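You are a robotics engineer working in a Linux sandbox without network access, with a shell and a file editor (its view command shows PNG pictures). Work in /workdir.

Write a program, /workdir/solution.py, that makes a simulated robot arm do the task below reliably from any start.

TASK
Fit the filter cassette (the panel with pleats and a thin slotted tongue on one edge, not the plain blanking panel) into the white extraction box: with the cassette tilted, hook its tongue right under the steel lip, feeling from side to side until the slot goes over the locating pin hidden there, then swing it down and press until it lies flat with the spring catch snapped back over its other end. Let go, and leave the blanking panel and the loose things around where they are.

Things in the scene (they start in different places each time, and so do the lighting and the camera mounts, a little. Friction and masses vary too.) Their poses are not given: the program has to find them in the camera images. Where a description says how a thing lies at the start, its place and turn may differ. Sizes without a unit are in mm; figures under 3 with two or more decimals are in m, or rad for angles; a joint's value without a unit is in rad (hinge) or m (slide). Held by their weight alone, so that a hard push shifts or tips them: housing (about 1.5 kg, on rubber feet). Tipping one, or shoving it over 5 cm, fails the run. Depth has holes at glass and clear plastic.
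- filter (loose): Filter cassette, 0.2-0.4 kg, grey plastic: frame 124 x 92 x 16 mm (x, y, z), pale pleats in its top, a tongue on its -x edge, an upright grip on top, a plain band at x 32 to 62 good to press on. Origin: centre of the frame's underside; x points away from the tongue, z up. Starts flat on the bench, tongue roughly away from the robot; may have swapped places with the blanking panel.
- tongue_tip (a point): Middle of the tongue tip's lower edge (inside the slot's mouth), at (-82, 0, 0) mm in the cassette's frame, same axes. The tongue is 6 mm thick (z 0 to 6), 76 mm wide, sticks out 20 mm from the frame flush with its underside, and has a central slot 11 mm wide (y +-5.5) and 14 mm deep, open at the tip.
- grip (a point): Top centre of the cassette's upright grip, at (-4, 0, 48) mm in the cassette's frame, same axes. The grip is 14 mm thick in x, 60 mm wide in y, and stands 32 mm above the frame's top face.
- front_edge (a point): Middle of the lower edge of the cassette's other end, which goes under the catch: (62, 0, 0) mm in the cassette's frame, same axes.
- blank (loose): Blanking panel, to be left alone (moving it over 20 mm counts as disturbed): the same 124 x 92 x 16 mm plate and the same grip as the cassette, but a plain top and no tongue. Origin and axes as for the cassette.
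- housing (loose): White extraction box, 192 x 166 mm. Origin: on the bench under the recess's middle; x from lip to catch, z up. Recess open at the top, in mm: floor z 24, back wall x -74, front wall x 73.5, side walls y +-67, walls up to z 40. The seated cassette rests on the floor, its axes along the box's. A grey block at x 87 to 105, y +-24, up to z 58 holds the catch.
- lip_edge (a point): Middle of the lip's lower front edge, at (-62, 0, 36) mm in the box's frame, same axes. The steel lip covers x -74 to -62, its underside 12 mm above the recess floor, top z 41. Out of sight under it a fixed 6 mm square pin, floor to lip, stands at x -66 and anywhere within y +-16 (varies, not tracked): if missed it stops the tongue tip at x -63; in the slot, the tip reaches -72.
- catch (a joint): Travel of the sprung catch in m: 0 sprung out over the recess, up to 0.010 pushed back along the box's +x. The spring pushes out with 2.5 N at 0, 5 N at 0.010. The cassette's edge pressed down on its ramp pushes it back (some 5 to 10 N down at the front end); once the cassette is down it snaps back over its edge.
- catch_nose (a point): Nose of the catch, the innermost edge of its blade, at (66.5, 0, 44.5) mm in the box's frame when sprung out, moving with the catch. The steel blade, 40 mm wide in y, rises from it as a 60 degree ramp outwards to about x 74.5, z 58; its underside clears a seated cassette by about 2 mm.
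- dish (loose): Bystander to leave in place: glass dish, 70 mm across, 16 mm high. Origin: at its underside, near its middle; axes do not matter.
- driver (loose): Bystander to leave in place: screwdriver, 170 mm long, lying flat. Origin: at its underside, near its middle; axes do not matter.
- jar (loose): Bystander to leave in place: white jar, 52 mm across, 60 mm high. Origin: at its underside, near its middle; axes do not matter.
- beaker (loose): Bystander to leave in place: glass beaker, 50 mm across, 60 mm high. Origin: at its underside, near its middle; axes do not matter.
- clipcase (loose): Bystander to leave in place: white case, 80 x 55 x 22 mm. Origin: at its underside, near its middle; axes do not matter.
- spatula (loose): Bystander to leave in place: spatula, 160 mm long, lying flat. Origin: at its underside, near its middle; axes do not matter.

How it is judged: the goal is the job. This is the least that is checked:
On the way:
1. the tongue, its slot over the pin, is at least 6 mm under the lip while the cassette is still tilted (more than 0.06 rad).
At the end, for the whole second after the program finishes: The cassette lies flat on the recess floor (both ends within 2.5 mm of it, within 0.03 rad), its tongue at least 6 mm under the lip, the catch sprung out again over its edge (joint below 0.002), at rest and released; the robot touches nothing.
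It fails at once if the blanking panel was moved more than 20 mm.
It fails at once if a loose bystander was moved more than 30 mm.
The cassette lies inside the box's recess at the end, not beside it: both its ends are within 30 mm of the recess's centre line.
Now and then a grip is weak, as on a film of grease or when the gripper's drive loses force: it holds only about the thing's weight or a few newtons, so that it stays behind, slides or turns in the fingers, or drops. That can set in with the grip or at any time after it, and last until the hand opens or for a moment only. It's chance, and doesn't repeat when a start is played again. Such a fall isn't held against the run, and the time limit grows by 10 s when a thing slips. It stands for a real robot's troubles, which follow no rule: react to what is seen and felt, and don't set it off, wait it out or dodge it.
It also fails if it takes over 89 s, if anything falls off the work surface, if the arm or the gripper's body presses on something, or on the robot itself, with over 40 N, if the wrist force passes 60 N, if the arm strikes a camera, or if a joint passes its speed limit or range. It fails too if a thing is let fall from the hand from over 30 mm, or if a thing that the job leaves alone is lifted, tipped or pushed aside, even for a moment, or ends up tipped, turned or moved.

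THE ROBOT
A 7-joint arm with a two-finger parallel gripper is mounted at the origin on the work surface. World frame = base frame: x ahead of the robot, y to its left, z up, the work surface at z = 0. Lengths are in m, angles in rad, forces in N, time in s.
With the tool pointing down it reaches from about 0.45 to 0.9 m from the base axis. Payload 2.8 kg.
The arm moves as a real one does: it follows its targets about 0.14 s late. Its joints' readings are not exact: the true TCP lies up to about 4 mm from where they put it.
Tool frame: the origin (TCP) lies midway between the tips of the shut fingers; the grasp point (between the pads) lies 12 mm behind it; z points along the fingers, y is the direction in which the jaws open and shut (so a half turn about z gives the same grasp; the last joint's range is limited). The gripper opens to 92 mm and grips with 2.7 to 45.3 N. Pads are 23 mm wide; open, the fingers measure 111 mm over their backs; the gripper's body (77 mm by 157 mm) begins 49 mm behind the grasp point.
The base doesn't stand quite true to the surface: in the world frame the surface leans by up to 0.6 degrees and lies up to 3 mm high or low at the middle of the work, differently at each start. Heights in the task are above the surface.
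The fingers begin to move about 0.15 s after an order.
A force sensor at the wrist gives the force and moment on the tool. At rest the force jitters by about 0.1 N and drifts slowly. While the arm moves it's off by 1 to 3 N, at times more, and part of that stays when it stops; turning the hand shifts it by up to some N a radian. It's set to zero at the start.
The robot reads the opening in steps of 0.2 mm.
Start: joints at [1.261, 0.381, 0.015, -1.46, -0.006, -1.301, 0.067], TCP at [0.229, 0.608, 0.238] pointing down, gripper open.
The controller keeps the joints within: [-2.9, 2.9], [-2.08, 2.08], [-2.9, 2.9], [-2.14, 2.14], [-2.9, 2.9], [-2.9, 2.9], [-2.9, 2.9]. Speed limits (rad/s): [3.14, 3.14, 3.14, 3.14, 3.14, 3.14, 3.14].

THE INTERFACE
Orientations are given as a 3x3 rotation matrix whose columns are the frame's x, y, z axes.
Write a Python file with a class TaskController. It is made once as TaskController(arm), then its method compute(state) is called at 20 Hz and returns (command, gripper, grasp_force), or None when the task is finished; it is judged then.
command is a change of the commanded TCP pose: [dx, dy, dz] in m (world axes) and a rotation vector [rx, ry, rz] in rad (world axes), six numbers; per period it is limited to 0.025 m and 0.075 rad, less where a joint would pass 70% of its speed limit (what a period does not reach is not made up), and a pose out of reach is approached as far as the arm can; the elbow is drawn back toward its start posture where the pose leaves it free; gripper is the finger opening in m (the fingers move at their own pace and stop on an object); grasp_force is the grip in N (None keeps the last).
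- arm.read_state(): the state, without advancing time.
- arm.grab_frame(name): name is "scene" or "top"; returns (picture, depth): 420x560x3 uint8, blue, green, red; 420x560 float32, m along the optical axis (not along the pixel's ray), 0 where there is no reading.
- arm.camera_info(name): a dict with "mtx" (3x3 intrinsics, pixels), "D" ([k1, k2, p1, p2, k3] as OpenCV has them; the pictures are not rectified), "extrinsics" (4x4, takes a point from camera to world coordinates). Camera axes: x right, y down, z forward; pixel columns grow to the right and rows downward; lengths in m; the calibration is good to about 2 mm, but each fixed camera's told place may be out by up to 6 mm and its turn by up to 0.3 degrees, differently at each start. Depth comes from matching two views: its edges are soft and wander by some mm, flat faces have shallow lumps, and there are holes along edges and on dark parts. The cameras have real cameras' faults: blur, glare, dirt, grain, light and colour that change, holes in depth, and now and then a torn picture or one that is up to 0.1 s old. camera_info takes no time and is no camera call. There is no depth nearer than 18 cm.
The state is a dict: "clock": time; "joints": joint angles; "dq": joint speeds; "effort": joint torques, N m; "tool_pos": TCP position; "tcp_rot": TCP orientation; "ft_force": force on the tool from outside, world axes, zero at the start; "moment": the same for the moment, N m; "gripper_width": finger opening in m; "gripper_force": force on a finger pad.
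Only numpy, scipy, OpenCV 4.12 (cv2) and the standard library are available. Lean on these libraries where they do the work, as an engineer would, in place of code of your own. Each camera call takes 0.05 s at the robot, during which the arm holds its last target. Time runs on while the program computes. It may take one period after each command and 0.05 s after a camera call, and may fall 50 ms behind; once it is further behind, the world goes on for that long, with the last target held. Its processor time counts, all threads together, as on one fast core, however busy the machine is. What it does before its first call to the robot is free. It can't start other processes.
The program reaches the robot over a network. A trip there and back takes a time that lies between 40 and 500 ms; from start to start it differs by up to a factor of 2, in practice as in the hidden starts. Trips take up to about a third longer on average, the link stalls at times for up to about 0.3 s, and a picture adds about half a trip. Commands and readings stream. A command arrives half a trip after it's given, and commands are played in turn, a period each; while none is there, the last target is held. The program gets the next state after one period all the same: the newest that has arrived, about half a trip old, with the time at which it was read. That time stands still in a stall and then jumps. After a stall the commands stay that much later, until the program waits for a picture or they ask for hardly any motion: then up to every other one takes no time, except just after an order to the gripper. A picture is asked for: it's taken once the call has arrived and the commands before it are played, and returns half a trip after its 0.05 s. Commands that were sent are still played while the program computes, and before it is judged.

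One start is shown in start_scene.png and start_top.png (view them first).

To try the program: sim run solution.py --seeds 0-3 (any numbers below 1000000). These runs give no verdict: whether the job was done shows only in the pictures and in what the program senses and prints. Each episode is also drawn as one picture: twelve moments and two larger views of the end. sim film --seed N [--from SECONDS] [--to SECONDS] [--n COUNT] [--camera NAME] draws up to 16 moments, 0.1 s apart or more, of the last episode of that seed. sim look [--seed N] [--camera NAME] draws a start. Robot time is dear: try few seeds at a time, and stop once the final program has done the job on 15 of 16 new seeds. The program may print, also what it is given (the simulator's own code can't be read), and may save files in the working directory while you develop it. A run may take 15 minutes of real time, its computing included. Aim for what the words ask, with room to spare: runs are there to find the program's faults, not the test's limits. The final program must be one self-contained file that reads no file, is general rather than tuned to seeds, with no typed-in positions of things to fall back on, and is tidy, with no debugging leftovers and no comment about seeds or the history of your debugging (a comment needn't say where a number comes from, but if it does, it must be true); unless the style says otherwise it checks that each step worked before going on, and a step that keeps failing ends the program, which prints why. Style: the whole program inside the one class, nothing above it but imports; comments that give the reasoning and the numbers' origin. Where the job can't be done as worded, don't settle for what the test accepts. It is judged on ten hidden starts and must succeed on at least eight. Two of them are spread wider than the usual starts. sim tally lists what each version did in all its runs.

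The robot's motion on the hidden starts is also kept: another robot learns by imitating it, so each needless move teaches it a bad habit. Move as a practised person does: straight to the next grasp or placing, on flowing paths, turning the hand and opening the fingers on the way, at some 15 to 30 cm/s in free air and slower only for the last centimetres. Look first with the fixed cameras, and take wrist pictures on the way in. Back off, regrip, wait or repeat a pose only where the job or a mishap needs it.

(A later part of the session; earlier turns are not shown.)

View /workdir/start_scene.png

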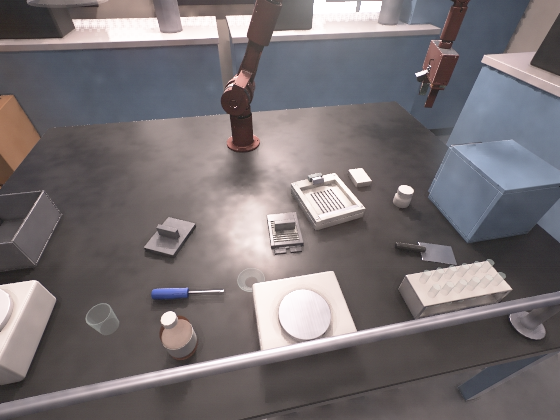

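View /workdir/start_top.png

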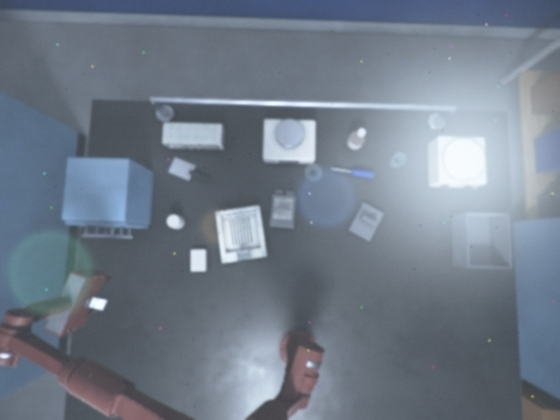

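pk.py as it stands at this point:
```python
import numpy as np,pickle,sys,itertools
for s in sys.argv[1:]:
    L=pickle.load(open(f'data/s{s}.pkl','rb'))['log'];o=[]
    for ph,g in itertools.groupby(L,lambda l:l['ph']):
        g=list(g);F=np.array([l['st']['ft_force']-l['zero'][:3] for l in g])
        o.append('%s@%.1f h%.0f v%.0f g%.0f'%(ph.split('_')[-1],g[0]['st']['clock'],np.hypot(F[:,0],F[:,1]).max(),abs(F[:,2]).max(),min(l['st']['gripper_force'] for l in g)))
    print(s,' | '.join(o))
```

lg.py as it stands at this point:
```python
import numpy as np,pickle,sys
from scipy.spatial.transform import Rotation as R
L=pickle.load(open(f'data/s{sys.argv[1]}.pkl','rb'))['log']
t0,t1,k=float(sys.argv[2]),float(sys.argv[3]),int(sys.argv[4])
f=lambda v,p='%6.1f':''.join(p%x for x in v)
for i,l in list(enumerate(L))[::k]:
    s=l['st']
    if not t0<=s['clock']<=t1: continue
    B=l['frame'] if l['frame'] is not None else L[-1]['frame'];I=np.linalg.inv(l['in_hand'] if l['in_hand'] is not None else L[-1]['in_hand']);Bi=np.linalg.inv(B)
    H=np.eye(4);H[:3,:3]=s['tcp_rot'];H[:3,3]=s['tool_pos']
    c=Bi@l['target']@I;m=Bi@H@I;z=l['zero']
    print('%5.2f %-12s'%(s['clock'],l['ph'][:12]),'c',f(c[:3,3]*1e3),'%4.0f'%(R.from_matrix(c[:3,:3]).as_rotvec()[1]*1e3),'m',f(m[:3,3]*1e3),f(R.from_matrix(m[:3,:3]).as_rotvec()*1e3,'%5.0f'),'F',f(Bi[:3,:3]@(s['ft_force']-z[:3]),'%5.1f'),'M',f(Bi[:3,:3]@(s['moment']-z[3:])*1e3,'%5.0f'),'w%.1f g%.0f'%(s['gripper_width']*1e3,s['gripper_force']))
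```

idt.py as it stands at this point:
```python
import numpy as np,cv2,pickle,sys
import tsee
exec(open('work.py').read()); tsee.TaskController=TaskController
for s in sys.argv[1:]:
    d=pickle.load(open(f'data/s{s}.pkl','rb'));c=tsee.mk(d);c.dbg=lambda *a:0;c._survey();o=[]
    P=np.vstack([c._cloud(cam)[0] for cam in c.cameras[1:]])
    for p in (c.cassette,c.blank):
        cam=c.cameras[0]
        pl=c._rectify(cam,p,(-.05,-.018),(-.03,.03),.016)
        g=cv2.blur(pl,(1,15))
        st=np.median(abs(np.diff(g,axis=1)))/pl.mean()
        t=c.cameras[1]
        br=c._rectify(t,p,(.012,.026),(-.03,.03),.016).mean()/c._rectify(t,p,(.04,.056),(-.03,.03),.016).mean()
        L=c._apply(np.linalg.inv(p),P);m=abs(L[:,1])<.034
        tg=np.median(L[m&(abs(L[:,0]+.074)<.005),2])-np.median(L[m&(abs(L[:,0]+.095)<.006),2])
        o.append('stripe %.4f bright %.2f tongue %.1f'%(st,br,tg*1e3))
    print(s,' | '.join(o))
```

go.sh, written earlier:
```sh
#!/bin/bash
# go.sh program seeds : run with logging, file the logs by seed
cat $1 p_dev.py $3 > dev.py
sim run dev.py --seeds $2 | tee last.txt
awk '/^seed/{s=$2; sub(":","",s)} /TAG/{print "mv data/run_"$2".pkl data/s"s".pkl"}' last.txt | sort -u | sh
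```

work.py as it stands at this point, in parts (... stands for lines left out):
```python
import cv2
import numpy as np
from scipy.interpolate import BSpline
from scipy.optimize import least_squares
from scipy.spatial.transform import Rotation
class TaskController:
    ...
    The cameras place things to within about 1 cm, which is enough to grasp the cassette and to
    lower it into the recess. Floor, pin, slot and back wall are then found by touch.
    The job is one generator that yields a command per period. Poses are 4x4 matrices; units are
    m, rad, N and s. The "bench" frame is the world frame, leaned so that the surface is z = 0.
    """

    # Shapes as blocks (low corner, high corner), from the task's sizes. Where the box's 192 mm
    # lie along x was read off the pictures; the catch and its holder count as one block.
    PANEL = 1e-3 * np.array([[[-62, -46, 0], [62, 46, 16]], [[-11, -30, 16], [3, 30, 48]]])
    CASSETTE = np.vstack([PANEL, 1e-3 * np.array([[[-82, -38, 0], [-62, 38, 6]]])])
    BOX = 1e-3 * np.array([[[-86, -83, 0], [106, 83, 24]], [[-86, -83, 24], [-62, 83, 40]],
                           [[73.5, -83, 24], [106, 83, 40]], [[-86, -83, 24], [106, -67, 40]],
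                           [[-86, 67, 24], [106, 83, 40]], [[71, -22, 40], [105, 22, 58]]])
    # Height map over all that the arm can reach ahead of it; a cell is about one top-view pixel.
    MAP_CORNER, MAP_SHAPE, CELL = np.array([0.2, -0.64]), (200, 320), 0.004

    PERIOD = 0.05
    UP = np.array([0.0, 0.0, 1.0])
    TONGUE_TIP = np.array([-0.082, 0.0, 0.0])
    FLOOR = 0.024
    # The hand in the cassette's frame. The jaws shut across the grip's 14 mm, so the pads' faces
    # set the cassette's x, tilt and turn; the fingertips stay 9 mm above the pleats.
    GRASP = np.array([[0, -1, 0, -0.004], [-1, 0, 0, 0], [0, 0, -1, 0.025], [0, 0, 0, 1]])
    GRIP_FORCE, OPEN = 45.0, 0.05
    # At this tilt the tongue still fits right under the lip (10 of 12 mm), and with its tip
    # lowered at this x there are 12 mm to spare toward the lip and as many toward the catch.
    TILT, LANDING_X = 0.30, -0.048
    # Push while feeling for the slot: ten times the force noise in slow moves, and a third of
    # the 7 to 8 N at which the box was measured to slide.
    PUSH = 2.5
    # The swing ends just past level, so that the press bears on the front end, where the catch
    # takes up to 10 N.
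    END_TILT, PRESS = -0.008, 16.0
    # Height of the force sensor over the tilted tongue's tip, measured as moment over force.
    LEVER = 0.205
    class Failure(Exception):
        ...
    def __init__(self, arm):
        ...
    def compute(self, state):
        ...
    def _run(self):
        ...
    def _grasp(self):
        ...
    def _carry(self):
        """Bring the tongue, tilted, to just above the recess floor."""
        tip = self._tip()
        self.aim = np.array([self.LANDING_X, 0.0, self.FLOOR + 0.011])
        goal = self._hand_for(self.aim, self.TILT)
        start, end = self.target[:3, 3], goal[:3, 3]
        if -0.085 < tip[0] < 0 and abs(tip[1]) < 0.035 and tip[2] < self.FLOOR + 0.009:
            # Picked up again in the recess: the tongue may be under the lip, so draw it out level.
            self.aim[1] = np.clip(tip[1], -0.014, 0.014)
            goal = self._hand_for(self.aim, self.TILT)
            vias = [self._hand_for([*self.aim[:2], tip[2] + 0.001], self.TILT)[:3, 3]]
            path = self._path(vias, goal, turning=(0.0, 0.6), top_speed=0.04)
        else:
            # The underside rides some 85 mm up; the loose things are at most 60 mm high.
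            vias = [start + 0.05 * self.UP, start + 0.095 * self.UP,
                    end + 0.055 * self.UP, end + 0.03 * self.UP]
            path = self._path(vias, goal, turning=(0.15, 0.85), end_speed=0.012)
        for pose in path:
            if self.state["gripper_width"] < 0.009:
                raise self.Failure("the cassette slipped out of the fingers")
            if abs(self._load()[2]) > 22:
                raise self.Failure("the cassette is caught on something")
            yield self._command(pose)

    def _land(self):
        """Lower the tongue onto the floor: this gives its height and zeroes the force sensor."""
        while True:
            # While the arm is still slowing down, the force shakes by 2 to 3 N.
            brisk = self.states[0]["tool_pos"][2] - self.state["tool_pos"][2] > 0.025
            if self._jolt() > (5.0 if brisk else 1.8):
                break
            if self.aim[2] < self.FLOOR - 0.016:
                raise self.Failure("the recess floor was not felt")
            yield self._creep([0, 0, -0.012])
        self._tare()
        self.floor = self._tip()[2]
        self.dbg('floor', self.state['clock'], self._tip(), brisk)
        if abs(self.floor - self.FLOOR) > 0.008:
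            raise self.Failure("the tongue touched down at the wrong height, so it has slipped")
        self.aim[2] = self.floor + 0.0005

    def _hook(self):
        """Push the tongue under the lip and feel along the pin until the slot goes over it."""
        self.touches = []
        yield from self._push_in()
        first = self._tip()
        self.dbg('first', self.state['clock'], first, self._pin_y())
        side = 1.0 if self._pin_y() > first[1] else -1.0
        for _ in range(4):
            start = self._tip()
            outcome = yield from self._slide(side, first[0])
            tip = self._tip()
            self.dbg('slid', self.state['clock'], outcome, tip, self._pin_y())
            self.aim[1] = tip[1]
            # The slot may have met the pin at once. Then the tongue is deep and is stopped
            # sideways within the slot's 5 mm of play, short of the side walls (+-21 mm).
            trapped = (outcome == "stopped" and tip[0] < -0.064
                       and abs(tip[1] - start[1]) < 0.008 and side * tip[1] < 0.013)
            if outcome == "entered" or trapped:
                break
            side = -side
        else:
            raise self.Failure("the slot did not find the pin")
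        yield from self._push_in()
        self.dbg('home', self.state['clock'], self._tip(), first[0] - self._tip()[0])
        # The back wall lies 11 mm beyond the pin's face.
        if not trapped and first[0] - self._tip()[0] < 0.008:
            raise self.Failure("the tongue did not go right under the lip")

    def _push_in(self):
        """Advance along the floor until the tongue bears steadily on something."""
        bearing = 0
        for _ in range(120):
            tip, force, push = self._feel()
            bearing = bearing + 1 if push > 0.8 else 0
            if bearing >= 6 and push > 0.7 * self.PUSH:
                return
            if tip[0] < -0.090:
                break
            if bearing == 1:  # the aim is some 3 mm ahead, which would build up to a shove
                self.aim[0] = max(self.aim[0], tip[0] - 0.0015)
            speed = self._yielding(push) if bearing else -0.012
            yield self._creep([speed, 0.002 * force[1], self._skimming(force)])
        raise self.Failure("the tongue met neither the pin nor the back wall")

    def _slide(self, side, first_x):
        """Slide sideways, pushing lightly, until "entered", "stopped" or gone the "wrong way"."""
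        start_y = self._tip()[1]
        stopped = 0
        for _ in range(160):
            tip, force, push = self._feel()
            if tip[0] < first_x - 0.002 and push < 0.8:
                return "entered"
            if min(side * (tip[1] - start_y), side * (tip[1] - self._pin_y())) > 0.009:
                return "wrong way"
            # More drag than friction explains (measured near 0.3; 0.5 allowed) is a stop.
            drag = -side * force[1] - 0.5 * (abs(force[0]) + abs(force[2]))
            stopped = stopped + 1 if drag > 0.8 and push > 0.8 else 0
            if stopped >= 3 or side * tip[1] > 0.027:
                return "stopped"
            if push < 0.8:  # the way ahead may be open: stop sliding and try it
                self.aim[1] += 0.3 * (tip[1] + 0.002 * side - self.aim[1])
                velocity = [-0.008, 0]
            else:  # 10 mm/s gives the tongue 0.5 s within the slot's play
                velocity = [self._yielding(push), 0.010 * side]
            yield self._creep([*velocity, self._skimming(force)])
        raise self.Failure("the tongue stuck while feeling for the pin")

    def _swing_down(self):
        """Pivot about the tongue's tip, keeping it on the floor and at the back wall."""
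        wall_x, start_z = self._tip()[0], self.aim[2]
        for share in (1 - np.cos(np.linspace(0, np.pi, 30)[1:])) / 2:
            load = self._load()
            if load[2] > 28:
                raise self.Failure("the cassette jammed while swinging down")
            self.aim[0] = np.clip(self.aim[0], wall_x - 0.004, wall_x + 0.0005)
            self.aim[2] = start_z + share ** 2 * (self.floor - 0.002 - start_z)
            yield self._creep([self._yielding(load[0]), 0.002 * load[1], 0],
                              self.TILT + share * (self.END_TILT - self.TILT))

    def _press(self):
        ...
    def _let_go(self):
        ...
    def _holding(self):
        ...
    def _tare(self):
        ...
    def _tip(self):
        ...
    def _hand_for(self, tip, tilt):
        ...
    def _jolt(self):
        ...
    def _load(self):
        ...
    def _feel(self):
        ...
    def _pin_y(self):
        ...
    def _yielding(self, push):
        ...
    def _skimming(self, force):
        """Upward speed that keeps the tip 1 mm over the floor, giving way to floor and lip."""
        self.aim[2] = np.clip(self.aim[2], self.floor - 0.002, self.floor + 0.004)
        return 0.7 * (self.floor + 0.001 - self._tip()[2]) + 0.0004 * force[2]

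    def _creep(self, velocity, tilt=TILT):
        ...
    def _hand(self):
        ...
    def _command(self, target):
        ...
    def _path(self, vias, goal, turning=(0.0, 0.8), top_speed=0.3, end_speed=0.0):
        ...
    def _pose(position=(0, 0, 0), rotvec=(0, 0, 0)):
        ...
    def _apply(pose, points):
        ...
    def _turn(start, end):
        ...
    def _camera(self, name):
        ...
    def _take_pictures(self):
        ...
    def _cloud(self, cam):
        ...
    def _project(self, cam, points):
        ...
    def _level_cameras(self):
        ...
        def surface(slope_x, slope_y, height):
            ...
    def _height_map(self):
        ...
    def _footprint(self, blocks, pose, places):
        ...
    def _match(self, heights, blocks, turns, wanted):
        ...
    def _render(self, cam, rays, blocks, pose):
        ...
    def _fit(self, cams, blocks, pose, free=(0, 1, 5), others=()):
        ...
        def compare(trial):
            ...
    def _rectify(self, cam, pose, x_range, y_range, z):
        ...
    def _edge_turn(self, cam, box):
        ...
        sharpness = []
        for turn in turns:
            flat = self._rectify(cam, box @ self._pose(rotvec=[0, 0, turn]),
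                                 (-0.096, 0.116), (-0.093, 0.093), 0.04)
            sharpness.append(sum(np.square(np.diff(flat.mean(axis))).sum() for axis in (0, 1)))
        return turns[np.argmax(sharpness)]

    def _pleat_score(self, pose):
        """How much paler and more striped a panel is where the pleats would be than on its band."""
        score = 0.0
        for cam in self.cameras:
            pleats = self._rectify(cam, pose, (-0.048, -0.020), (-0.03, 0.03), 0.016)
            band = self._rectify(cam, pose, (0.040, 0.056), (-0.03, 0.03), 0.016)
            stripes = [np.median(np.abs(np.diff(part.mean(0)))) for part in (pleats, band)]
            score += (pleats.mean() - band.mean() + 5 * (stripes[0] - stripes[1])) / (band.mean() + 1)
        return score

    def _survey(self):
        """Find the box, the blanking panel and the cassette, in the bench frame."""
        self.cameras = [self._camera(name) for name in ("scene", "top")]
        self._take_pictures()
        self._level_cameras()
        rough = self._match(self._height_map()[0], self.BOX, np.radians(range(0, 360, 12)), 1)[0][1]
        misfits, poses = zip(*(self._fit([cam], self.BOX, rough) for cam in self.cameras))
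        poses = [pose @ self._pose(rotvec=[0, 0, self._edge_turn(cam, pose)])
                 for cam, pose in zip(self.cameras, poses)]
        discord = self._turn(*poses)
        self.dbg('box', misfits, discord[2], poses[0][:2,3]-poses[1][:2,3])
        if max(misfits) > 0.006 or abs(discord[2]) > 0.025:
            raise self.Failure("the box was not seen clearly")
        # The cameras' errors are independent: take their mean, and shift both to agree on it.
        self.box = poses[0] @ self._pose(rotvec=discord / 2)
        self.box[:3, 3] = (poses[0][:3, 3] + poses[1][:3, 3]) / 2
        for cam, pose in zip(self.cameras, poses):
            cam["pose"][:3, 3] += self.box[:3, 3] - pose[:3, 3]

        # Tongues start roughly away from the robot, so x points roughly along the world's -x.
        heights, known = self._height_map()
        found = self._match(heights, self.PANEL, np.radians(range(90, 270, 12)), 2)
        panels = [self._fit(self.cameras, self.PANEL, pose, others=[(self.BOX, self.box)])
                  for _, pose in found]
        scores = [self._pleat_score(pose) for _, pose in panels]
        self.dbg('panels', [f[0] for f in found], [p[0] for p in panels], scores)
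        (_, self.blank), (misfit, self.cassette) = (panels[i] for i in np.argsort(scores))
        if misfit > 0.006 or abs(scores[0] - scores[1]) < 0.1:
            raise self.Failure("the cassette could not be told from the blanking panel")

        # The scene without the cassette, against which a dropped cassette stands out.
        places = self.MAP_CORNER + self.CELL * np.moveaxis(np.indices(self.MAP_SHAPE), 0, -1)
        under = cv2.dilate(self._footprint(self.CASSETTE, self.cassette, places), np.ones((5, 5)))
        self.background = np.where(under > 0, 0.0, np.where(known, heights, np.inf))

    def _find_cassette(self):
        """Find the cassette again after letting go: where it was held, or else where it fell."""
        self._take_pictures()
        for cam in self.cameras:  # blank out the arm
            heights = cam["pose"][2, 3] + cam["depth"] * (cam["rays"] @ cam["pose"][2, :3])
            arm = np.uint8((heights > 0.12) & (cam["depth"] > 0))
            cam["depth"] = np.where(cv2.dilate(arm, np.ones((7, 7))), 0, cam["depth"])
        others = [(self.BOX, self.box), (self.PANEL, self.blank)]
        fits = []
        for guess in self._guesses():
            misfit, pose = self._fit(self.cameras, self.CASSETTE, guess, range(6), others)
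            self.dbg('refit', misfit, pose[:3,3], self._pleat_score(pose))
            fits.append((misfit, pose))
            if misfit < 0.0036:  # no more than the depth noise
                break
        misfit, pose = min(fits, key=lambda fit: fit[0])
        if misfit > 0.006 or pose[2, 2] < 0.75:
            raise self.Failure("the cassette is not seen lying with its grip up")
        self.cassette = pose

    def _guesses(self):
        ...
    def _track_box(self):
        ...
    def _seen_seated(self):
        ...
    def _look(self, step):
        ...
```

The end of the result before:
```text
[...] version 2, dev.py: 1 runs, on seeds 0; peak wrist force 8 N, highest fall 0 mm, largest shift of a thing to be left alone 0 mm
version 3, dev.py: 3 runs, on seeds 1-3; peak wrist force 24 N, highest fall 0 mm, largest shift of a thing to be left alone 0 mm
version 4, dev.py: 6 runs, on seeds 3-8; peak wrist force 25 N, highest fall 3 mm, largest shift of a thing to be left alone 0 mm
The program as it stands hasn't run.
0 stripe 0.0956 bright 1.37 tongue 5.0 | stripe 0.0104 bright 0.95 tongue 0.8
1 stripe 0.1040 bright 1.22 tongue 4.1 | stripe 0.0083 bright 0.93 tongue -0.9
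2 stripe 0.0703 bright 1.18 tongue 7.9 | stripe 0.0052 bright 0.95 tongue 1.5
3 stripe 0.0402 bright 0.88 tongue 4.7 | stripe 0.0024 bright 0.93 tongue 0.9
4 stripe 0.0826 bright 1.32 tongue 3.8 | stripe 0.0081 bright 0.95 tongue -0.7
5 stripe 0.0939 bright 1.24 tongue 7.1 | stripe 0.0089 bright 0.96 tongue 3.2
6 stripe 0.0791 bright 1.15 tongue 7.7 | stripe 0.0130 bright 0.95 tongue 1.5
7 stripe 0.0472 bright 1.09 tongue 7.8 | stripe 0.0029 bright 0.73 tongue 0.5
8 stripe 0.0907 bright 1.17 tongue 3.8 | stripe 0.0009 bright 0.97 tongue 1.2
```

```bash
cd /workdir; cat > ed.py <<'E'
import re
s=open('work.py').read()
def method(name,new):
    global s
    m=re.search(r'(    @staticmethod\n)?    def %s\(.*?\n\n(?=    (def |@|# ---))'%name,s,re.S); assert m,name
    s=s[:m.start()]+new.strip('\n')+('\n\n' if new else '')+s[m.end():]
def sub(a,b):
    global s
    assert s.count(a)==1,a
    s=s.replace(a,b)
def save(): open('work.py','w').write(s)
E
python3 - <<'E'
from ed import *
method('_pleat_score','''
    def _cassette_score(self, pose):
        """Evidence of pleats and tongue on a panel: about 1.5 for the cassette, 0 for the blank."""
        scene, top = self.cameras
        # Pleats change the brightness by some 8% a mm; the median ignores a shadow's one edge.
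        pleats = cv2.blur(self._rectify(scene, pose, (-0.05, -0.018), (-0.03, 0.03), 0.016), (1, 15))
        stripes = np.median(np.abs(np.diff(pleats))) / (pleats.mean() + 1)
        x, y, z = self._apply(np.linalg.inv(pose), self._cloud(top)[0]).T
        tongue, beyond = (z[(np.abs(x - at) < 0.006) & (np.abs(y) < 0.034)] for at in (-0.074, -0.095))
        step = np.median(tongue) - np.median(beyond) if len(tongue) and len(beyond) else 0.003
        return stripes / 0.08 + 0.5 * np.clip(step / 0.006, 0, 1)
''')
sub("[self._pleat_score(pose) for","[self._cassette_score(pose) for")
sub(", pose[:3,3], self._pleat_score(pose))",", pose[:3,3])")
sub("scores[1]) < 0.1:","scores[1]) < 0.25:")
sub('''[[-86, 67, 24], [106, 83, 40]], [[71, -22, 40], [105, 22, 58]]])''','''[[-86, 67, 24], [106, 83, 40]], [[72, -22, 40], [105, 22, 58]],
                           [[67, -20, 42], [72, 20, 51]]])''')
sub("the catch and its holder count as one block.","two blocks stand for the catch and its holder.")
sub('''and a third of
    # the 7 to 8 N at which the box was measured to slide.''','''and well under
    # the 5 to 8 N at which the box was measured to slide.''')
sub("(5.0 if brisk else 1.8)","(5.0 if brisk else 1.5)")
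sub("[0, 0, -0.012]","[0, 0, -0.010]")
sub("end_speed=0.012)","end_speed=0.010)")
sub("self.FLOOR + 0.011]","self.FLOOR + 0.010]")
sub("self.floor + 0.0005\n","self.floor + 0.0015\n")
sub("self.floor - 0.002, self.floor + 0.004)","self.floor - 0.002, self.floor + 0.002)")
method('_hook','''
    def _hook(self):
        """Push the tongue under the lip and feel along the pin until the slot goes over it."""
        self.touches = []
        yield from self._push_in()
        first = self._tip()
        self.dbg('first', self.state['clock'], first, self._pin_y())
        side = 1.0 if self._pin_y() > first[1] else -1.0
        for _ in range(5):
            start = self._tip()
            outcome = yield from self._slide(side)
            tip = self._tip()
            self.dbg('slid', self.state['clock'], outcome, tip, self._pin_y())
            self.aim[1] = tip[1]
            if outcome == "entered":
                self.aim[0] = min(self.aim[0], start[0] - 0.004)
                yield from self._push_in()
                self.dbg('home', self.state['clock'], self._tip(), first[0] - self._tip()[0])
                if first[0] - self._tip()[0] > 0.008:  # the back wall is 11 mm past the pin's face
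                    return
            # The slot may be over the pin already. Then the tongue is deep and is stopped
            # sideways within about the slot's 5 mm of play, short of the side walls (+-21 mm).
            elif (outcome == "stopped" and tip[0] < -0.064
                  and abs(tip[1] - start[1]) < 0.008 and side * tip[1] < 0.014):
                self.aim[1] -= 0.001 * side
                return
            side = -side
        raise self.Failure("the slot did not go over the pin")
''')
method('_push_in','''
    def _push_in(self):
        """Advance along the floor until the tongue bears steadily on something."""
        bearing = 0
        for _ in range(160):
            tip, force, push = self._feel()
            bearing = bearing + 1 if push > 0.5 else 0
            if bearing >= 6 and push > 0.6 * self.PUSH:
                return
            if tip[0] < -0.090:
                break
            if bearing == 1:  # the aim is some 3 mm ahead, which the arm would build up to a shove
                self.aim[0] = max(self.aim[0], tip[0] - 0.0003)
            speed = self._yielding(push) if bearing else -0.010
            yield self._creep([speed, 0.002 * force[1], self._skimming(force)])
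        raise self.Failure("the tongue met neither the pin nor the back wall")
''')
sub("def _slide(self, side, first_x):","def _slide(self, side):")
sub("start_y = self._tip()[1]","start_x, start_y, _ = self._tip()")
sub("tip[0] < first_x - 0.002 and push < 0.8","tip[0] < start_x - 0.002 and push < 0.5")
sub("drag > 0.8 and push > 0.8","drag > 0.7 and push > 0.5")
sub("if push < 0.8:  #","if push < 0.5:  #")
sub("wall_x - 0.004, wall_x + 0.0005)","wall_x - 0.003, wall_x + 0.002)")
sub('''        wall_x, start_z = self._tip()[0], self.aim[2]
''','''        wall_x, start_z = self._tip()[0], self.aim[2]
        self.aim[0] = wall_x + 0.0005  # the wrist lags as the turn sets in, which adds to the push
''')
sub("if misfit < 0.0036:","if misfit < 0.004:")
save()
E
./go.sh work.py 6-11 | grep -v -e '^  printed' -e drawn -e TAG; python3 pk.py 6 7 8 9 10 11
```

```text
seed 6: ran (21.2 s, 0.79 s of it while the program computed)
  peaks (forces smoothed over 0.04 s; joint_speed as a share of its limit): {'wrist_N': 28.2, 'joint_speed': 0.48}
    box [0.004  0.0029] 0.001 [ 0.0059 -0.0007]
    panels [0.0033 0.0034] [0.003  0.0037] [0.2833 1.4621]
    seen [-0.1223  0.3478  0.    ] [0.     0.     0.3238]
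    floor 7.1333 [-0.0581  0.0178  0.0722] 0.0
    refit 0.006 [0.4285 0.2526 0.0426]
    refit 0.0108 [0.4267 0.2597 0.0395]
    refit 0.0171 [0.4176 0.2423 0.079 ]
    Setback: the tongue touched down at the wrong height, so it has slipped.
    track 0.0036 [-0.0002  0.0003  0.    ] [ 0.      0.     -0.0026]
    seen [ 0.029  -0.003   0.0426] [ 0.0646 -0.1938 -0.1211]
    floor 12.375 [-0.0518  0.0108  0.0248] 0.0
    first 14.5917 [-0.0687  0.0115  0.0256] -0.0064
    slid 15.7833 stopped [-0.0697  0.0101  0.0255] -0.0041
    pressed 18.0833 [-0.0734  0.0111  0.0243] -0.0005 [ 5.2399  1.4257 27.0762  0.7749 -1.9053 -0.0211]
    refit 0.0033 [0.4452 0.2308 0.0225]
    seen [0.0077 0.0143 0.0225] [-0.0094 -0.0195  0.0222]
    The cassette is fitted.
seed 7: ran (20.05 s, 0.58 s of it while the program computed)
  peaks (forces smoothed over 0.04 s; joint_speed as a share of its limit): {'wrist_N': 25.97, 'joint_speed': 0.48}
    box [0.0036 0.003 ] 0.0075 [0.0002 0.0053]
    panels [0.0028 0.0035] [0.003  0.0032] [0.0785 1.084 ]
    seen [-0.1122  0.4165  0.    ] [ 0.      0.     -0.1891]
    floor 8.6583 [-0.0491  0.0002  0.0263] 0.0
    first 11.3667 [-0.072   0.0006  0.0276] 0.0065
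    slid 13.5583 stopped [-0.0744  0.0119  0.0272] 0.0164
    slid 15.0083 stopped [-0.08    0.0043  0.0279] 0.027
    pressed 17.1 [-0.082   0.0068  0.0272] 0.0009 [ 9.0367  1.8645 23.2994  0.5954 -2.6738  0.0059]
    refit 0.0038 [0.4286 0.2618 0.024 ]
    seen [0.0035 0.0069 0.024 ] [-0.0423 -0.0288 -0.0408]
    The cassette is fitted.
seed 8: ran (16.39 s, 0.62 s of it while the program computed)
  peaks (forces smoothed over 0.04 s; joint_speed as a share of its limit): {'wrist_N': 23.44, 'joint_speed': 0.33}
    box [0.0036 0.0029] -0.0033 [0.0046 0.0004]
    panels [0.0028 0.0031] [0.0028 0.0033] [0.1453 1.4291]
    seen [-0.0323  0.376   0.    ] [0.     0.     0.0735]
    floor 8.0917 [-0.0507  0.0015  0.0276] 0.0
    first 9.4333 [-0.0577  0.0029  0.0314] -0.0111
    slid 10.5417 entered [-0.0636 -0.0057  0.0311] -0.0099
    home 11.475 [-0.0681 -0.0053  0.0286] 0.0104
    pressed 13.4333 [-0.0692 -0.004   0.0281] 0.0005 [12.2493  1.9346 20.9956  0.356  -2.8827 -0.1083]
    refit 0.003 [0.4064 0.3611 0.0228]
    seen [ 0.0078 -0.0064  0.0228] [-0.0139 -0.0189  0.0497]
    The cassette is fitted.
seed 9: ran (16.06 s, 0.69 s of it while the program computed)
  peaks (forces smoothed over 0.04 s; joint_speed as a share of its limit): {'wrist_N': 24.89, 'joint_speed': 0.23}
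    box [0.0034 0.0033] 0.0013 [-0.0091 -0.0015]
    panels [0.0031 0.0037] [0.003  0.0031] [0.2593 1.3242]
    seen [-0.0337  0.4414  0.    ] [ 0.      0.     -0.2189]
    floor 8.3083 [-0.0512  0.0015  0.0283] 0.0
    first 9.5083 [-0.0584  0.0015  0.031 ] 0.0099
    slid 10.3583 entered [-0.0637  0.0072  0.0299] 0.008
    home 11.1583 [-0.0691  0.0091  0.0297] 0.0107
    pressed 13.1083 [-0.0695  0.0081  0.0288] 0.0005 [12.4429  1.6423 22.1621  0.7235 -3.0674 -0.1729]
    refit 0.0034 [0.4597 0.2673 0.024 ]
    seen [0.0066 0.0078 0.024 ] [-0.0185  0.0017  0.0268]
    The cassette is fitted.
seed 10: ran (20.21 s, 0.43 s of it while the program computed)
  peaks (forces smoothed over 0.04 s; joint_speed as a share of its limit): {'wrist_N': 31.97, 'joint_speed': 0.23}
    box [0.0034 0.0029] -0.0014 [0.0006 0.007 ]
    panels [0.0035 0.0037] [0.0038 0.0031] [1.0959 0.1176]
    seen [-0.0732  0.1772  0.    ] [ 0.      0.     -0.0643]
    floor 5.9 [-0.0557  0.0049  0.0652] 0.0
    refit 0.0033 [0.4056 0.2317 0.0446]
    Setback: the tongue touched down at the wrong height, so it has slipped.
    track 0.0041 [ 0.0003 -0.0001  0.    ] [0.    0.    0.001]
    seen [ 0.0258 -0.001   0.0446] [ 0.0014 -0.2488 -0.0023]
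    floor 10.7167 [-0.0515  0.0016  0.025 ] 0.0
    first 12.325 [-0.0599  0.002   0.0267] 0.018
    slid 13.8667 entered [-0.0637  0.0124  0.0276] 0.0152
    home 15.0167 [-0.0718  0.0148  0.0257] 0.0119
    pressed 17.0 [-0.0731  0.0145  0.0254] 0.0004 [11.1462  2.1998 23.2712  0.3961 -2.6292 -0.1401]
    refit 0.0031 [0.4214 0.2139 0.0236]
    seen [0.0081 0.015  0.0236] [-0.0031 -0.008   0.0494]
    The cassette is fitted.
seed 11: ran (18.38 s, 0.57 s of it while the program computed)
  peaks (forces smoothed over 0.04 s; joint_speed as a share of its limit): {'wrist_N': 33.68, 'joint_speed': 0.23}
    box [0.0037 0.0035] 0.0006 [ 0.0027 -0.0041]
    panels [0.0033 0.0033] [0.0033 0.0027] [0.6845 0.2437]
    seen [-0.1631  0.3607  0.    ] [0.     0.     0.1191]
    floor 8.425 [-0.0492  0.0006  0.0272] 0.0
    first 10.8167 [-0.0645  0.0004  0.0286] -0.0092
    slid 11.7167 entered [-0.0687 -0.0042  0.0297] -0.0113
    home 12.9167 [-0.0746 -0.0051  0.0278] 0.0101
    pressed 15.1083 [-0.0749 -0.0051  0.0281] 0.001 [ 7.1986  5.1311 22.0651  1.1813 -1.9194 -0.0438]
    refit 0.0035 [0.4422 0.2771 0.0245]
    seen [ 0.0088 -0.0064  0.0245] [-0.0347 -0.0325  0.0068]
    The cassette is fitted.
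6 run
6 grasp@0.0 h5 v3 g0 | carry@4.9 h4 v11 g45 | go@7.1 h3 v5 g0 | grasp@8.3 h2 v5 g0 | carry@10.5 h3 v8 g44 | land@11.1 h2 v4 g44 | in@12.4 h3 v6 g45 | slide@14.6 h7 v1 g45 | down@15.8 h6 v2 g45 | press@17.2 h5 v25 g45 | go@18.1 h7 v31 g0 | @19.4 h0 v5 g0
7 grasp@0.0 h5 v3 g0 | carry@4.9 h3 v7 g45 | land@7.3 h3 v4 g45 | in@8.7 h2 v10 g45 | slide@11.4 h6 v2 g45 | down@15.0 h4 v3 g45 | press@16.5 h8 v21 g45 | go@17.1 h11 v27 g0 | @18.3 h2 v3 g0
8 grasp@0.0 h7 v3 g0 | carry@4.6 h4 v11 g45 | land@6.8 h2 v3 g45 | in@8.1 h2 v11 g45 | slide@9.4 h6 v2 g45 | in@10.5 h3 v1 g45 | down@11.5 h8 v5 g45 | press@12.9 h12 v20 g45 | go@13.4 h13 v22 g0 | @14.6 h2 v2 g0
9 grasp@0.0 h5 v4 g0 | carry@4.9 h5 v7 g23 | land@7.3 h1 v4 g45 | in@8.3 h3 v4 g45 | slide@9.5 h7 v1 g45 | in@10.4 h3 v1 g45 | down@11.2 h9 v7 g45 | press@12.6 h12 v21 g45 | go@13.1 h14 v25 g0 | @14.3 h1 v4 g0
10 grasp@0.0 h3 v3 g0 | carry@4.1 h4 v4 g45 | land@5.8 h1 v2 g45 | go@5.9 h3 v3 g0 | grasp@7.1 h3 v5 g0 | carry@9.1 h2 v3 g45 | land@9.5 h1 v2 g45 | in@10.7 h2 v7 g45 | slide@12.3 h7 v2 g45 | in@13.9 h3 v1 g45 | down@15.0 h8 v8 g45 | press@16.5 h11 v22 g45 | go@17.0 h15 v30 g0 | @18.4 h1 v2 g0
11 grasp@0.0 h5 v2 g0 | carry@4.9 h4 v5 g45 | land@7.1 h2 v4 g45 | in@8.4 h3 v10 g45 | slide@10.8 h4 v1 g45 | in@11.7 h4 v1 g45 | down@12.9 h5 v3 g45 | press@14.4 h9 v22 g45 | go@15.1 h13 v34 g0 | @16.6 h0 v3 g0
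```

```bash
cd /workdir; python3 lg.py 7 10.9 15.1 2|cut -c1-125; echo; python3 lg.py 9 9.1 10.4 1|cut -c1-125; echo; python3 lg.py 11 14.1 15.9 2|cut -c1-135; python3 lg.py 9 4.7 7.3 3 | cut -c1-18,120-; python3 idt.py 9 10 11; sim tally | tail -2
```

```text
10.91 _hook_push_i c  -71.0   0.2  25.6 -300 m  -68.3   0.4  28.2    -3 -297    1 F   0.2 -0.2  0.1 M     6    5    0 w13.8 g
11.00 _hook_push_i c  -72.0   0.2  25.6 -300 m  -69.3   0.4  28.1    -3 -297    1 F  -0.4 -0.4 -0.1 M     4   -5  -10 w13.8 g
11.11 _hook_push_i c  -73.0   0.2  25.5 -300 m  -70.3   0.4  28.0    -3 -297    1 F   0.0 -0.3 -0.7 M    -4    6    4 w13.8 g
11.21 _hook_push_i c  -74.0   0.2  25.4 -300 m  -71.3   0.4  28.0    -3 -297    1 F   0.4 -0.0  0.2 M    14    3    3 w13.8 g
11.31 _hook_push_i c  -72.3   0.2  25.4 -300 m  -72.0   0.6  27.8    -3 -297   -2 F   1.0  0.3  0.3 M   -33 -195  -10 w13.8 g
11.37 _hook_push_i c  -72.4   0.2  25.4 -300 m  -72.0   0.6  27.6    -2 -298   -3 F   1.7 -0.1  0.1 M    12 -343   -8 w13.8 g
11.37 _hook_push_i c  -72.5   0.2  25.4 -300 m  -72.0   0.6  27.6    -2 -298   -3 F   1.7 -0.1  0.1 M    12 -343   -8 w13.8 g
11.37 _hook_slide  c  -72.5   0.2  25.4 -300 m  -72.0   0.6  27.6    -2 -298   -3 F   1.7 -0.1  0.1 M    12 -343   -8 w13.8 g
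11.70 _hook_slide  c  -72.3   1.2  25.4 -300 m  -72.2   0.7  27.3    -1 -302   -0 F   4.8  0.5  1.0 M    95-1067  -59 w13.8 g
11.80 _hook_slide  c  -72.0   2.2  25.5 -300 m  -72.3   0.6  27.3    -1 -302   -0 F   5.6  0.8  0.9 M   125-1224  -68 w13.8 g
11.91 _hook_slide  c  -71.7   3.2  25.5 -300 m  -72.3   0.7  27.3    -1 -302   -1 F   5.8  0.1  1.3 M    48-1267  -63 w13.8 g
11.93 _hook_slide  c  -71.4   4.2  25.6 -300 m  -72.3   0.7  27.2    -1 -302   -0 F   5.5  0.2  1.4 M    38-1279  -80 w13.8 g
12.09 _hook_slide  c  -71.2   5.2  25.6 -300 m  -72.2   1.0  26.7    -2 -302    1 F   4.7 -0.7  0.7 M  -153-1023  -89 w13.8 g
12.21 _hook_slide  c  -71.0   6.2  25.7 -300 m  -72.2   1.7  26.7    -2 -300    2 F   3.8 -1.1  0.4 M  -194 -895  -83 w13.8 g
12.31 _hook_slide  c  -70.9   7.2  25.7 -300 m  -72.2   3.0  27.0    -3 -299    3 F   3.7 -1.5 -0.7 M  -305 -839  -88 w13.8 g
12.41 _hook_slide  c  -70.9   8.2  25.7 -300 m  -72.1   3.1  27.4    -5 -297    7 F   3.7 -2.6 -1.1 M  -582 -799  -73 w13.8 g
12.51 _hook_slide  c  -70.9   9.2  25.6 -300 m  -72.3   3.3  27.7    -6 -295    6 F   4.3 -3.2 -1.2 M  -694 -858  -92 w13.8 g
12.61 _hook_slide  c  -70.9  10.2  25.5 -300 m  -73.3   4.6  28.0    -7 -292    4 F   2.5 -3.3 -1.6 M  -745 -613  -52 w13.8 g
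12.70 _hook_slide  c  -71.4   9.8  25.4 -300 m  -73.8   5.9  28.4    -7 -291    4 F   2.2 -4.0 -0.8 M  -838 -446  -26 w13.8 g
12.81 _hook_slide  c  -72.2   9.5  25.3 -300 m  -73.9   7.5  28.6    -6 -292    3 F   1.0 -4.1 -0.5 M  -872 -234  -34 w13.8 g
12.90 _hook_slide  c  -73.0  10.1  25.2 -300 m  -73.9   8.9  28.7    -6 -292    2 F   0.7 -4.5 -0.1 M  -911 -150  -15 w13.8 g
13.01 _hook_slide  c  -73.8  10.8  25.1 -300 m  -73.9   9.6  28.7    -5 -293    2 F   0.2 -4.1 -0.4 M  -903  -72   -1 w13.8 g
13.11 _hook_slide  c  -74.6  11.4  25.0 -300 m  -73.8  10.0  28.7    -5 -293    1 F   0.1 -4.2 -0.1 M  -900  -11    1 w13.8 g
13.21 _hook_slide  c  -75.4  11.9  24.9 -300 m  -73.7  10.6  28.6    -4 -295    1 F   0.5 -4.3  0.6 M  -963  -93   -4 w13.8 g
13.31 _hook_slide  c  -76.2  12.3  24.8 -300 m  -73.8  10.6  28.3    -4 -296    2 F   1.5 -4.8  1.1 M -1093 -400  -20 w13.8 g
13.40 _hook_slide  c  -77.0  12.6  24.8 -300 m  -74.0  11.1  27.8    -4 -298    2 F   2.4 -3.9  1.0 M  -932 -446  -39 w13.8 g
13.50 _hook_slide  c  -77.2  13.6  24.9 -300 m  -74.2  11.6  27.4    -3 -299    1 F   2.9 -4.5  1.3 M  -967 -637  -60 w13.8 g
13.61 _hook_slide  c  -77.3  10.9  24.9 -300 m  -74.6  12.2  27.1    -3 -300    1 F   3.2 -4.3  1.0 M  -886 -723  -87 w13.8 g
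13.70 _hook_slide  c  -77.4   9.9  25.0 -300 m  -75.1  12.8  26.9    -3 -301    0 F   3.6 -3.8  1.2 M  -850 -747  -94 w13.8 g
13.80 _hook_slide  c  -77.4   8.9  25.1 -300 m  -75.5  13.4  26.9    -2 -301    0 F   3.4 -3.4  1.4 M  -743 -762 -102 w13.8 g
13.90 _hook_slide  c  -77.4   7.9  25.1 -300 m  -75.5  13.4  26.8    -1 -302   -1 F   4.0 -3.4  0.9 M  -739 -816  -99 w13.8 g
14.01 _hook_slide  c  -77.4   6.9  25.2 -300 m  -75.6  13.4  26.7    -0 -303   -2 F   4.0 -3.4  0.6 M  -753 -833  -84 w13.8 g
14.09 _hook_slide  c  -77.4   5.9  25.3 -300 m  -75.6  13.5  26.8     0 -304   -4 F   3.9 -3.4  0.6 M  -726 -836  -87 w13.8 g
14.21 _hook_slide  c  -77.4   4.9  25.3 -300 m  -75.7  13.4  26.8     1 -305   -5 F   3.9 -2.4  0.0 M  -592 -794  -89 w13.8 g
14.30 _hook_slide  c  -77.3   3.9  25.4 -300 m  -76.0  13.3  26.7     3 -305  -10 F   5.2 -1.0 -0.1 M  -360-1015 -103 w13.8 g
14.40 _hook_slide  c  -77.0   2.9  25.4 -300 m  -76.3  12.8  26.6     4 -304  -11 F   4.7  0.9  0.6 M   177-1065 -164 w13.8 g
14.51 _hook_slide  c  -76.8   1.9  25.5 -300 m  -77.2  11.4  26.7     3 -302  -10 F   4.7  1.1 -0.2 M   185 -986 -156 w13.8 g
14.60 _hook_slide  c  -76.7   0.9  25.5 -300 m  -77.8   8.9  27.0     2 -300   -7 F   4.4  0.5 -0.5 M   168 -957 -155 w13.8 g
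14.71 _hook_slide  c  -76.6  -0.1  25.4 -300 m  -78.1   6.7  27.2     1 -298   -4 F   3.6  2.4 -0.8 M   433 -767  -98 w13.8 g
14.81 _hook_slide  c  -76.6  -1.1  25.4 -300 m  -78.9   6.0  27.5    -0 -297   -4 F   3.4  1.9 -0.9 M   460 -748 -126 w13.8 g
14.91 _hook_slide  c  -76.6  -2.1  25.4 -300 m  -79.4   5.4  27.6    -1 -296   -5 F   2.6  3.0 -0.1 M   637 -596 -105 w13.8 g
15.01 _swing_down  c  -79.5   5.6  25.3 -299 m  -80.0   4.3  27.9     1 -294   -2 F   1.9  3.3 -0.9 M   695 -445  -92 w13.8 g
15.10 _swing_down  c  -79.5   6.2  25.3 -292 m  -80.3   3.9  28.1    -0 -293   -4 F   2.3  3.2 -0.4 M   641 -554  -69 w13.8 g

 9.11 _hook_push_i c  -56.5   0.1  29.3 -300 m  -57.0   0.7  33.2    -3 -295   -1 F   0.8  0.3 -0.2 M   -10  -18  -11 w13.8 g
 9.16 _hook_push_i c  -57.0   0.1  29.2 -300 m  -57.5   0.8  32.9    -3 -296   -2 F   0.2 -0.4 -0.0 M    -9   -3    4 w13.8 g
 9.22 _hook_push_i c  -57.5   0.1  29.1 -300 m  -58.0   0.9  32.5    -3 -296   -2 F   0.6 -0.1  0.6 M    -6  -78  -20 w13.8 g
 9.26 _hook_push_i c  -57.6   0.1  29.0 -300 m  -58.1   1.0  32.2    -3 -297   -2 F   1.3  0.2  0.2 M    -3 -201   -8 w13.8 g
 9.31 _hook_push_i c  -57.6   0.1  28.9 -300 m  -58.2   1.1  31.8    -3 -298   -2 F   2.0 -0.0 -0.1 M   -16 -325   -5 w13.8 g
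 9.35 _hook_push_i c  -57.6   0.1  28.8 -300 m  -58.3   1.2  31.5    -2 -299   -4 F   2.4 -0.2  0.2 M   -26 -453   -8 w13.8 g
 9.41 _hook_push_i c  -57.7   0.1  28.8 -300 m  -58.4   1.4  31.2    -1 -300   -5 F   2.6 -0.4  0.2 M   -43 -492  -17 w13.8 g
 9.46 _hook_push_i c  -57.7   0.0  28.7 -300 m  -58.4   1.5  31.1    -1 -301   -4 F   2.8 -0.1  0.2 M   -57 -507  -30 w13.8 g
 9.51 _hook_slide  c  -57.7   0.5  28.7 -300 m  -58.4   1.5  31.0    -1 -302   -2 F   2.8  0.0  0.2 M   -41 -507  -30 w13.8 g
 9.56 _hook_slide  c  -57.7   1.0  28.6 -300 m  -58.4   1.5  31.0    -1 -302   -0 F   2.6 -0.1  0.3 M  -103 -509  -13 w13.8 g
 9.61 _hook_slide  c  -57.7   1.5  28.6 -300 m  -58.5   1.6  30.9    -1 -302   -0 F   3.6 -0.3  0.8 M   -48 -657  -20 w13.8 g
 9.65 _hook_slide  c  -57.6   2.0  28.5 -300 m  -58.6   1.7  30.8    -1 -302   -1 F   3.9 -0.3  0.6 M   -68 -773  -18 w13.8 g
 9.72 _hook_slide  c  -57.5   2.5  28.5 -300 m  -58.7   1.7  30.8    -1 -302   -2 F   4.9 -0.4  1.1 M   -84 -992  -46 w13.8 g
 9.75 _hook_slide  c  -57.4   3.0  28.5 -300 m  -58.7   1.7  30.7    -1 -302   -2 F   5.4 -0.5  1.3 M  -111-1085  -40 w13.8 g
 9.81 _hook_slide  c  -57.3   3.5  28.4 -300 m  -58.9   1.8  30.7    -2 -302   -1 F   6.0 -0.4  1.2 M  -130-1264  -45 w13.8 g
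 9.85 _hook_slide  c  -57.1   4.0  28.4 -300 m  -58.9   1.8  30.7    -2 -302    0 F   6.3 -0.5  1.4 M  -184-1356  -40 w13.8 g
 9.91 _hook_slide  c  -56.9   4.5  28.4 -300 m  -59.0   1.9  30.7    -2 -302    1 F   6.3 -0.9  1.2 M  -196-1372  -36 w13.8 g
 9.96 _hook_slide  c  -56.8   5.0  28.4 -300 m  -59.0   2.0  30.7    -3 -302    2 F   6.7 -1.2  1.1 M  -269-1455  -26 w13.8 g
10.02 _hook_slide  c  -56.6   5.5  28.3 -300 m  -59.0   2.3  30.5    -2 -302    2 F   6.4 -1.3  0.5 M  -242-1381  -16 w13.8 g
10.06 _hook_slide  c  -56.4   6.0  28.3 -300 m  -59.0   2.7  30.3    -2 -301    2 F   6.5 -1.4  0.8 M  -254-1328  -28 w13.8 g
10.11 _hook_slide  c  -56.3   6.5  28.3 -300 m  -59.0   3.3  30.0    -2 -301    2 F   6.1 -1.0  0.5 M  -237-1251  -28 w13.8 g
10.16 _hook_slide  c  -56.1   7.0  28.3 -300 m  -59.0   3.8  29.8    -2 -301    2 F   5.8 -1.1  0.7 M  -225-1165  -26 w13.8 g
10.21 _hook_slide  c  -56.0   7.5  28.3 -300 m  -59.1   4.5  29.5    -2 -301    1 F   5.2 -1.3  0.6 M  -216-1076  -34 w13.8 g
10.26 _hook_slide  c  -55.9   8.0  28.3 -300 m  -59.2   5.2  29.3    -2 -301    1 F   4.6 -1.0  0.3 M  -194 -999  -19 w13.8 g
10.31 _hook_slide  c  -56.0   8.5  28.3 -300 m  -60.9   6.0  29.2    -2 -296   -2 F   1.3  1.8  0.2 M   201 -280   58 w13.8 g
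10.36 _hook_push_i c  -62.9   7.2  28.3 -300 m  -63.7   7.2  29.9    -5 -289   -3 F  -0.8 -0.7 -0.3 M   -54   95  -18 w13.8 g

14.12 _swing_down  c  -72.5  -5.1  25.2   -6 m  -74.7  -3.8  28.2    -1 -112   -1 F   3.7 -0.7  0.8 M   -66 -716 -131 w13.8 g45
14.22 _swing_down  c  -72.6  -5.2  25.2    4 m  -74.8  -3.8  28.2    -1  -78   -1 F   2.9 -0.5  0.5 M     3 -744 -152 w13.8 g45
14.32 _swing_down  c  -72.6  -5.2  25.2    8 m  -74.7  -3.8  28.1    -1  -52   -1 F   2.9  0.2  0.8 M    46 -737 -162 w13.8 g45
14.42 _press       c  -72.6  -5.1  23.8    8 m  -74.7  -3.8  28.0    -1  -28   -1 F   3.1  0.1  1.9 M   127 -680 -179 w13.8 g45
14.53 _press       c  -72.6  -5.0  22.4    8 m  -74.4  -4.1  27.6    -1   -8    1 F   1.9  0.6  0.6 M    61 -547  -44 w13.8 g45
14.62 _press       c  -72.6  -5.0  21.0    8 m  -74.4  -4.5  27.6    -1    4    2 F   1.6 -0.5  0.9 M    74 -481  -18 w13.8 g45
14.72 _press       c  -72.6  -4.9  19.6    8 m  -74.5  -4.6  28.1    -1   10    2 F   2.2  0.3  4.6 M   310 -755    7 w13.8 g45
14.82 _press       c  -72.6  -4.6  18.4    8 m  -74.6  -4.9  28.1    -2   12    3 F   3.2  1.7  9.7 M   573-1116    6 w13.8 g45
14.92 _press       c  -72.6  -4.1  17.7    8 m  -74.7  -4.9  28.1    -3   13    3 F   4.3  2.9 14.1 M   784-1388   21 w13.8 g45
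15.03 _press       c  -72.6  -3.4  17.4    8 m  -74.8  -5.0  28.2    -4   14    0 F   5.7  3.9 17.5 M   955-1628   -7 w13.8 g45
15.11 _press       c  -72.6  -2.4  17.5    8 m  -74.9  -5.1  28.1    -5   15    0 F   7.2  5.1 22.1 M  1181-1919  -44 w13.8 g45
15.11 _let_go      c  -73.1  -3.0  19.8    9 m  -74.9  -5.1  28.1    -5   15    0 F   7.2  5.1 22.1 M  1181-1919  -44 w13.8 g45
15.32 _let_go      c  -74.4  -4.5  25.9   15 m  -75.0  -5.2  28.1    -6   16   -0 F  10.1  6.8 30.8 M  1495-2420  -74 w13.8 g45
15.43 _let_go      c  -74.9  -5.1  28.1   15 m  -75.0  -5.3  28.1    -6   16    0 F  11.0  6.7 34.2 M  1508-2561  -78 w13.8 g45
15.52 _let_go      c  -74.9  -5.1  28.1   15 m  -75.0  -5.3  28.1    -7   16    1 F  10.7  5.8 32.5 M  1366-2504  -81 w13.8 g45
15.61 _let_go      c  -74.9  -5.1  28.1   15 m  -75.9  -6.6  27.4   -12   20    4 F   1.4 -1.3  2.3 M   -35 -341   15 w16.8 g0
15.72 _let_go      c  -74.9  -5.1  30.8   15 m  -77.2  -4.1  27.6    -9   20    2 F   1.1  0.1  3.0 M   -22 -333   10 w39.5 g0
15.82 _let_go      c  -74.8  -5.1  38.9   15 m  -76.8  -1.2  28.1    -3   17   -1 F   1.2 -0.0  2.7 M    -3 -319   28 w49.0 g0
 4.75 _grasp      39.7 g0
 4.91 _carry      13.8 g45
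 5.06 _carry      13.8 g45
 5.21 _carry      13.8 g45
 5.35 _carry      13.8 g45
 5.51 _carry      13.8 g45
 5.66 _carry      13.8 g45
 5.81 _carry      13.8 g45
 5.96 _carry      13.8 g45
 6.11 _carry      13.8 g45
 6.26 _carry      13.8 g45
 6.41 _carry      13.8 g45
 6.56 _carry      13.8 g45
 6.71 _carry      13.8 g45
 6.85 _carry      13.8 g45
 7.01 _carry      13.8 g45
 7.16 _carry      13.8 g45
9 stripe 0.0674 bright 1.08 tongue 6.0 | stripe 0.0050 bright 0.94 tongue 2.4
10 stripe 0.0480 bright 1.23 tongue 7.8 | stripe 0.0095 bright 0.95 tongue -2.8
11 stripe 0.0540 bright 1.04 tongue 0.1 | stripe 0.0170 bright 0.98 tongue 0.5
version 5, dev.py: 6 runs, on seeds 6-11; peak wrist force 34 N, highest fall 7 mm, largest shift of a thing to be left alone 0 mm
The program as it stands hasn't run.
```

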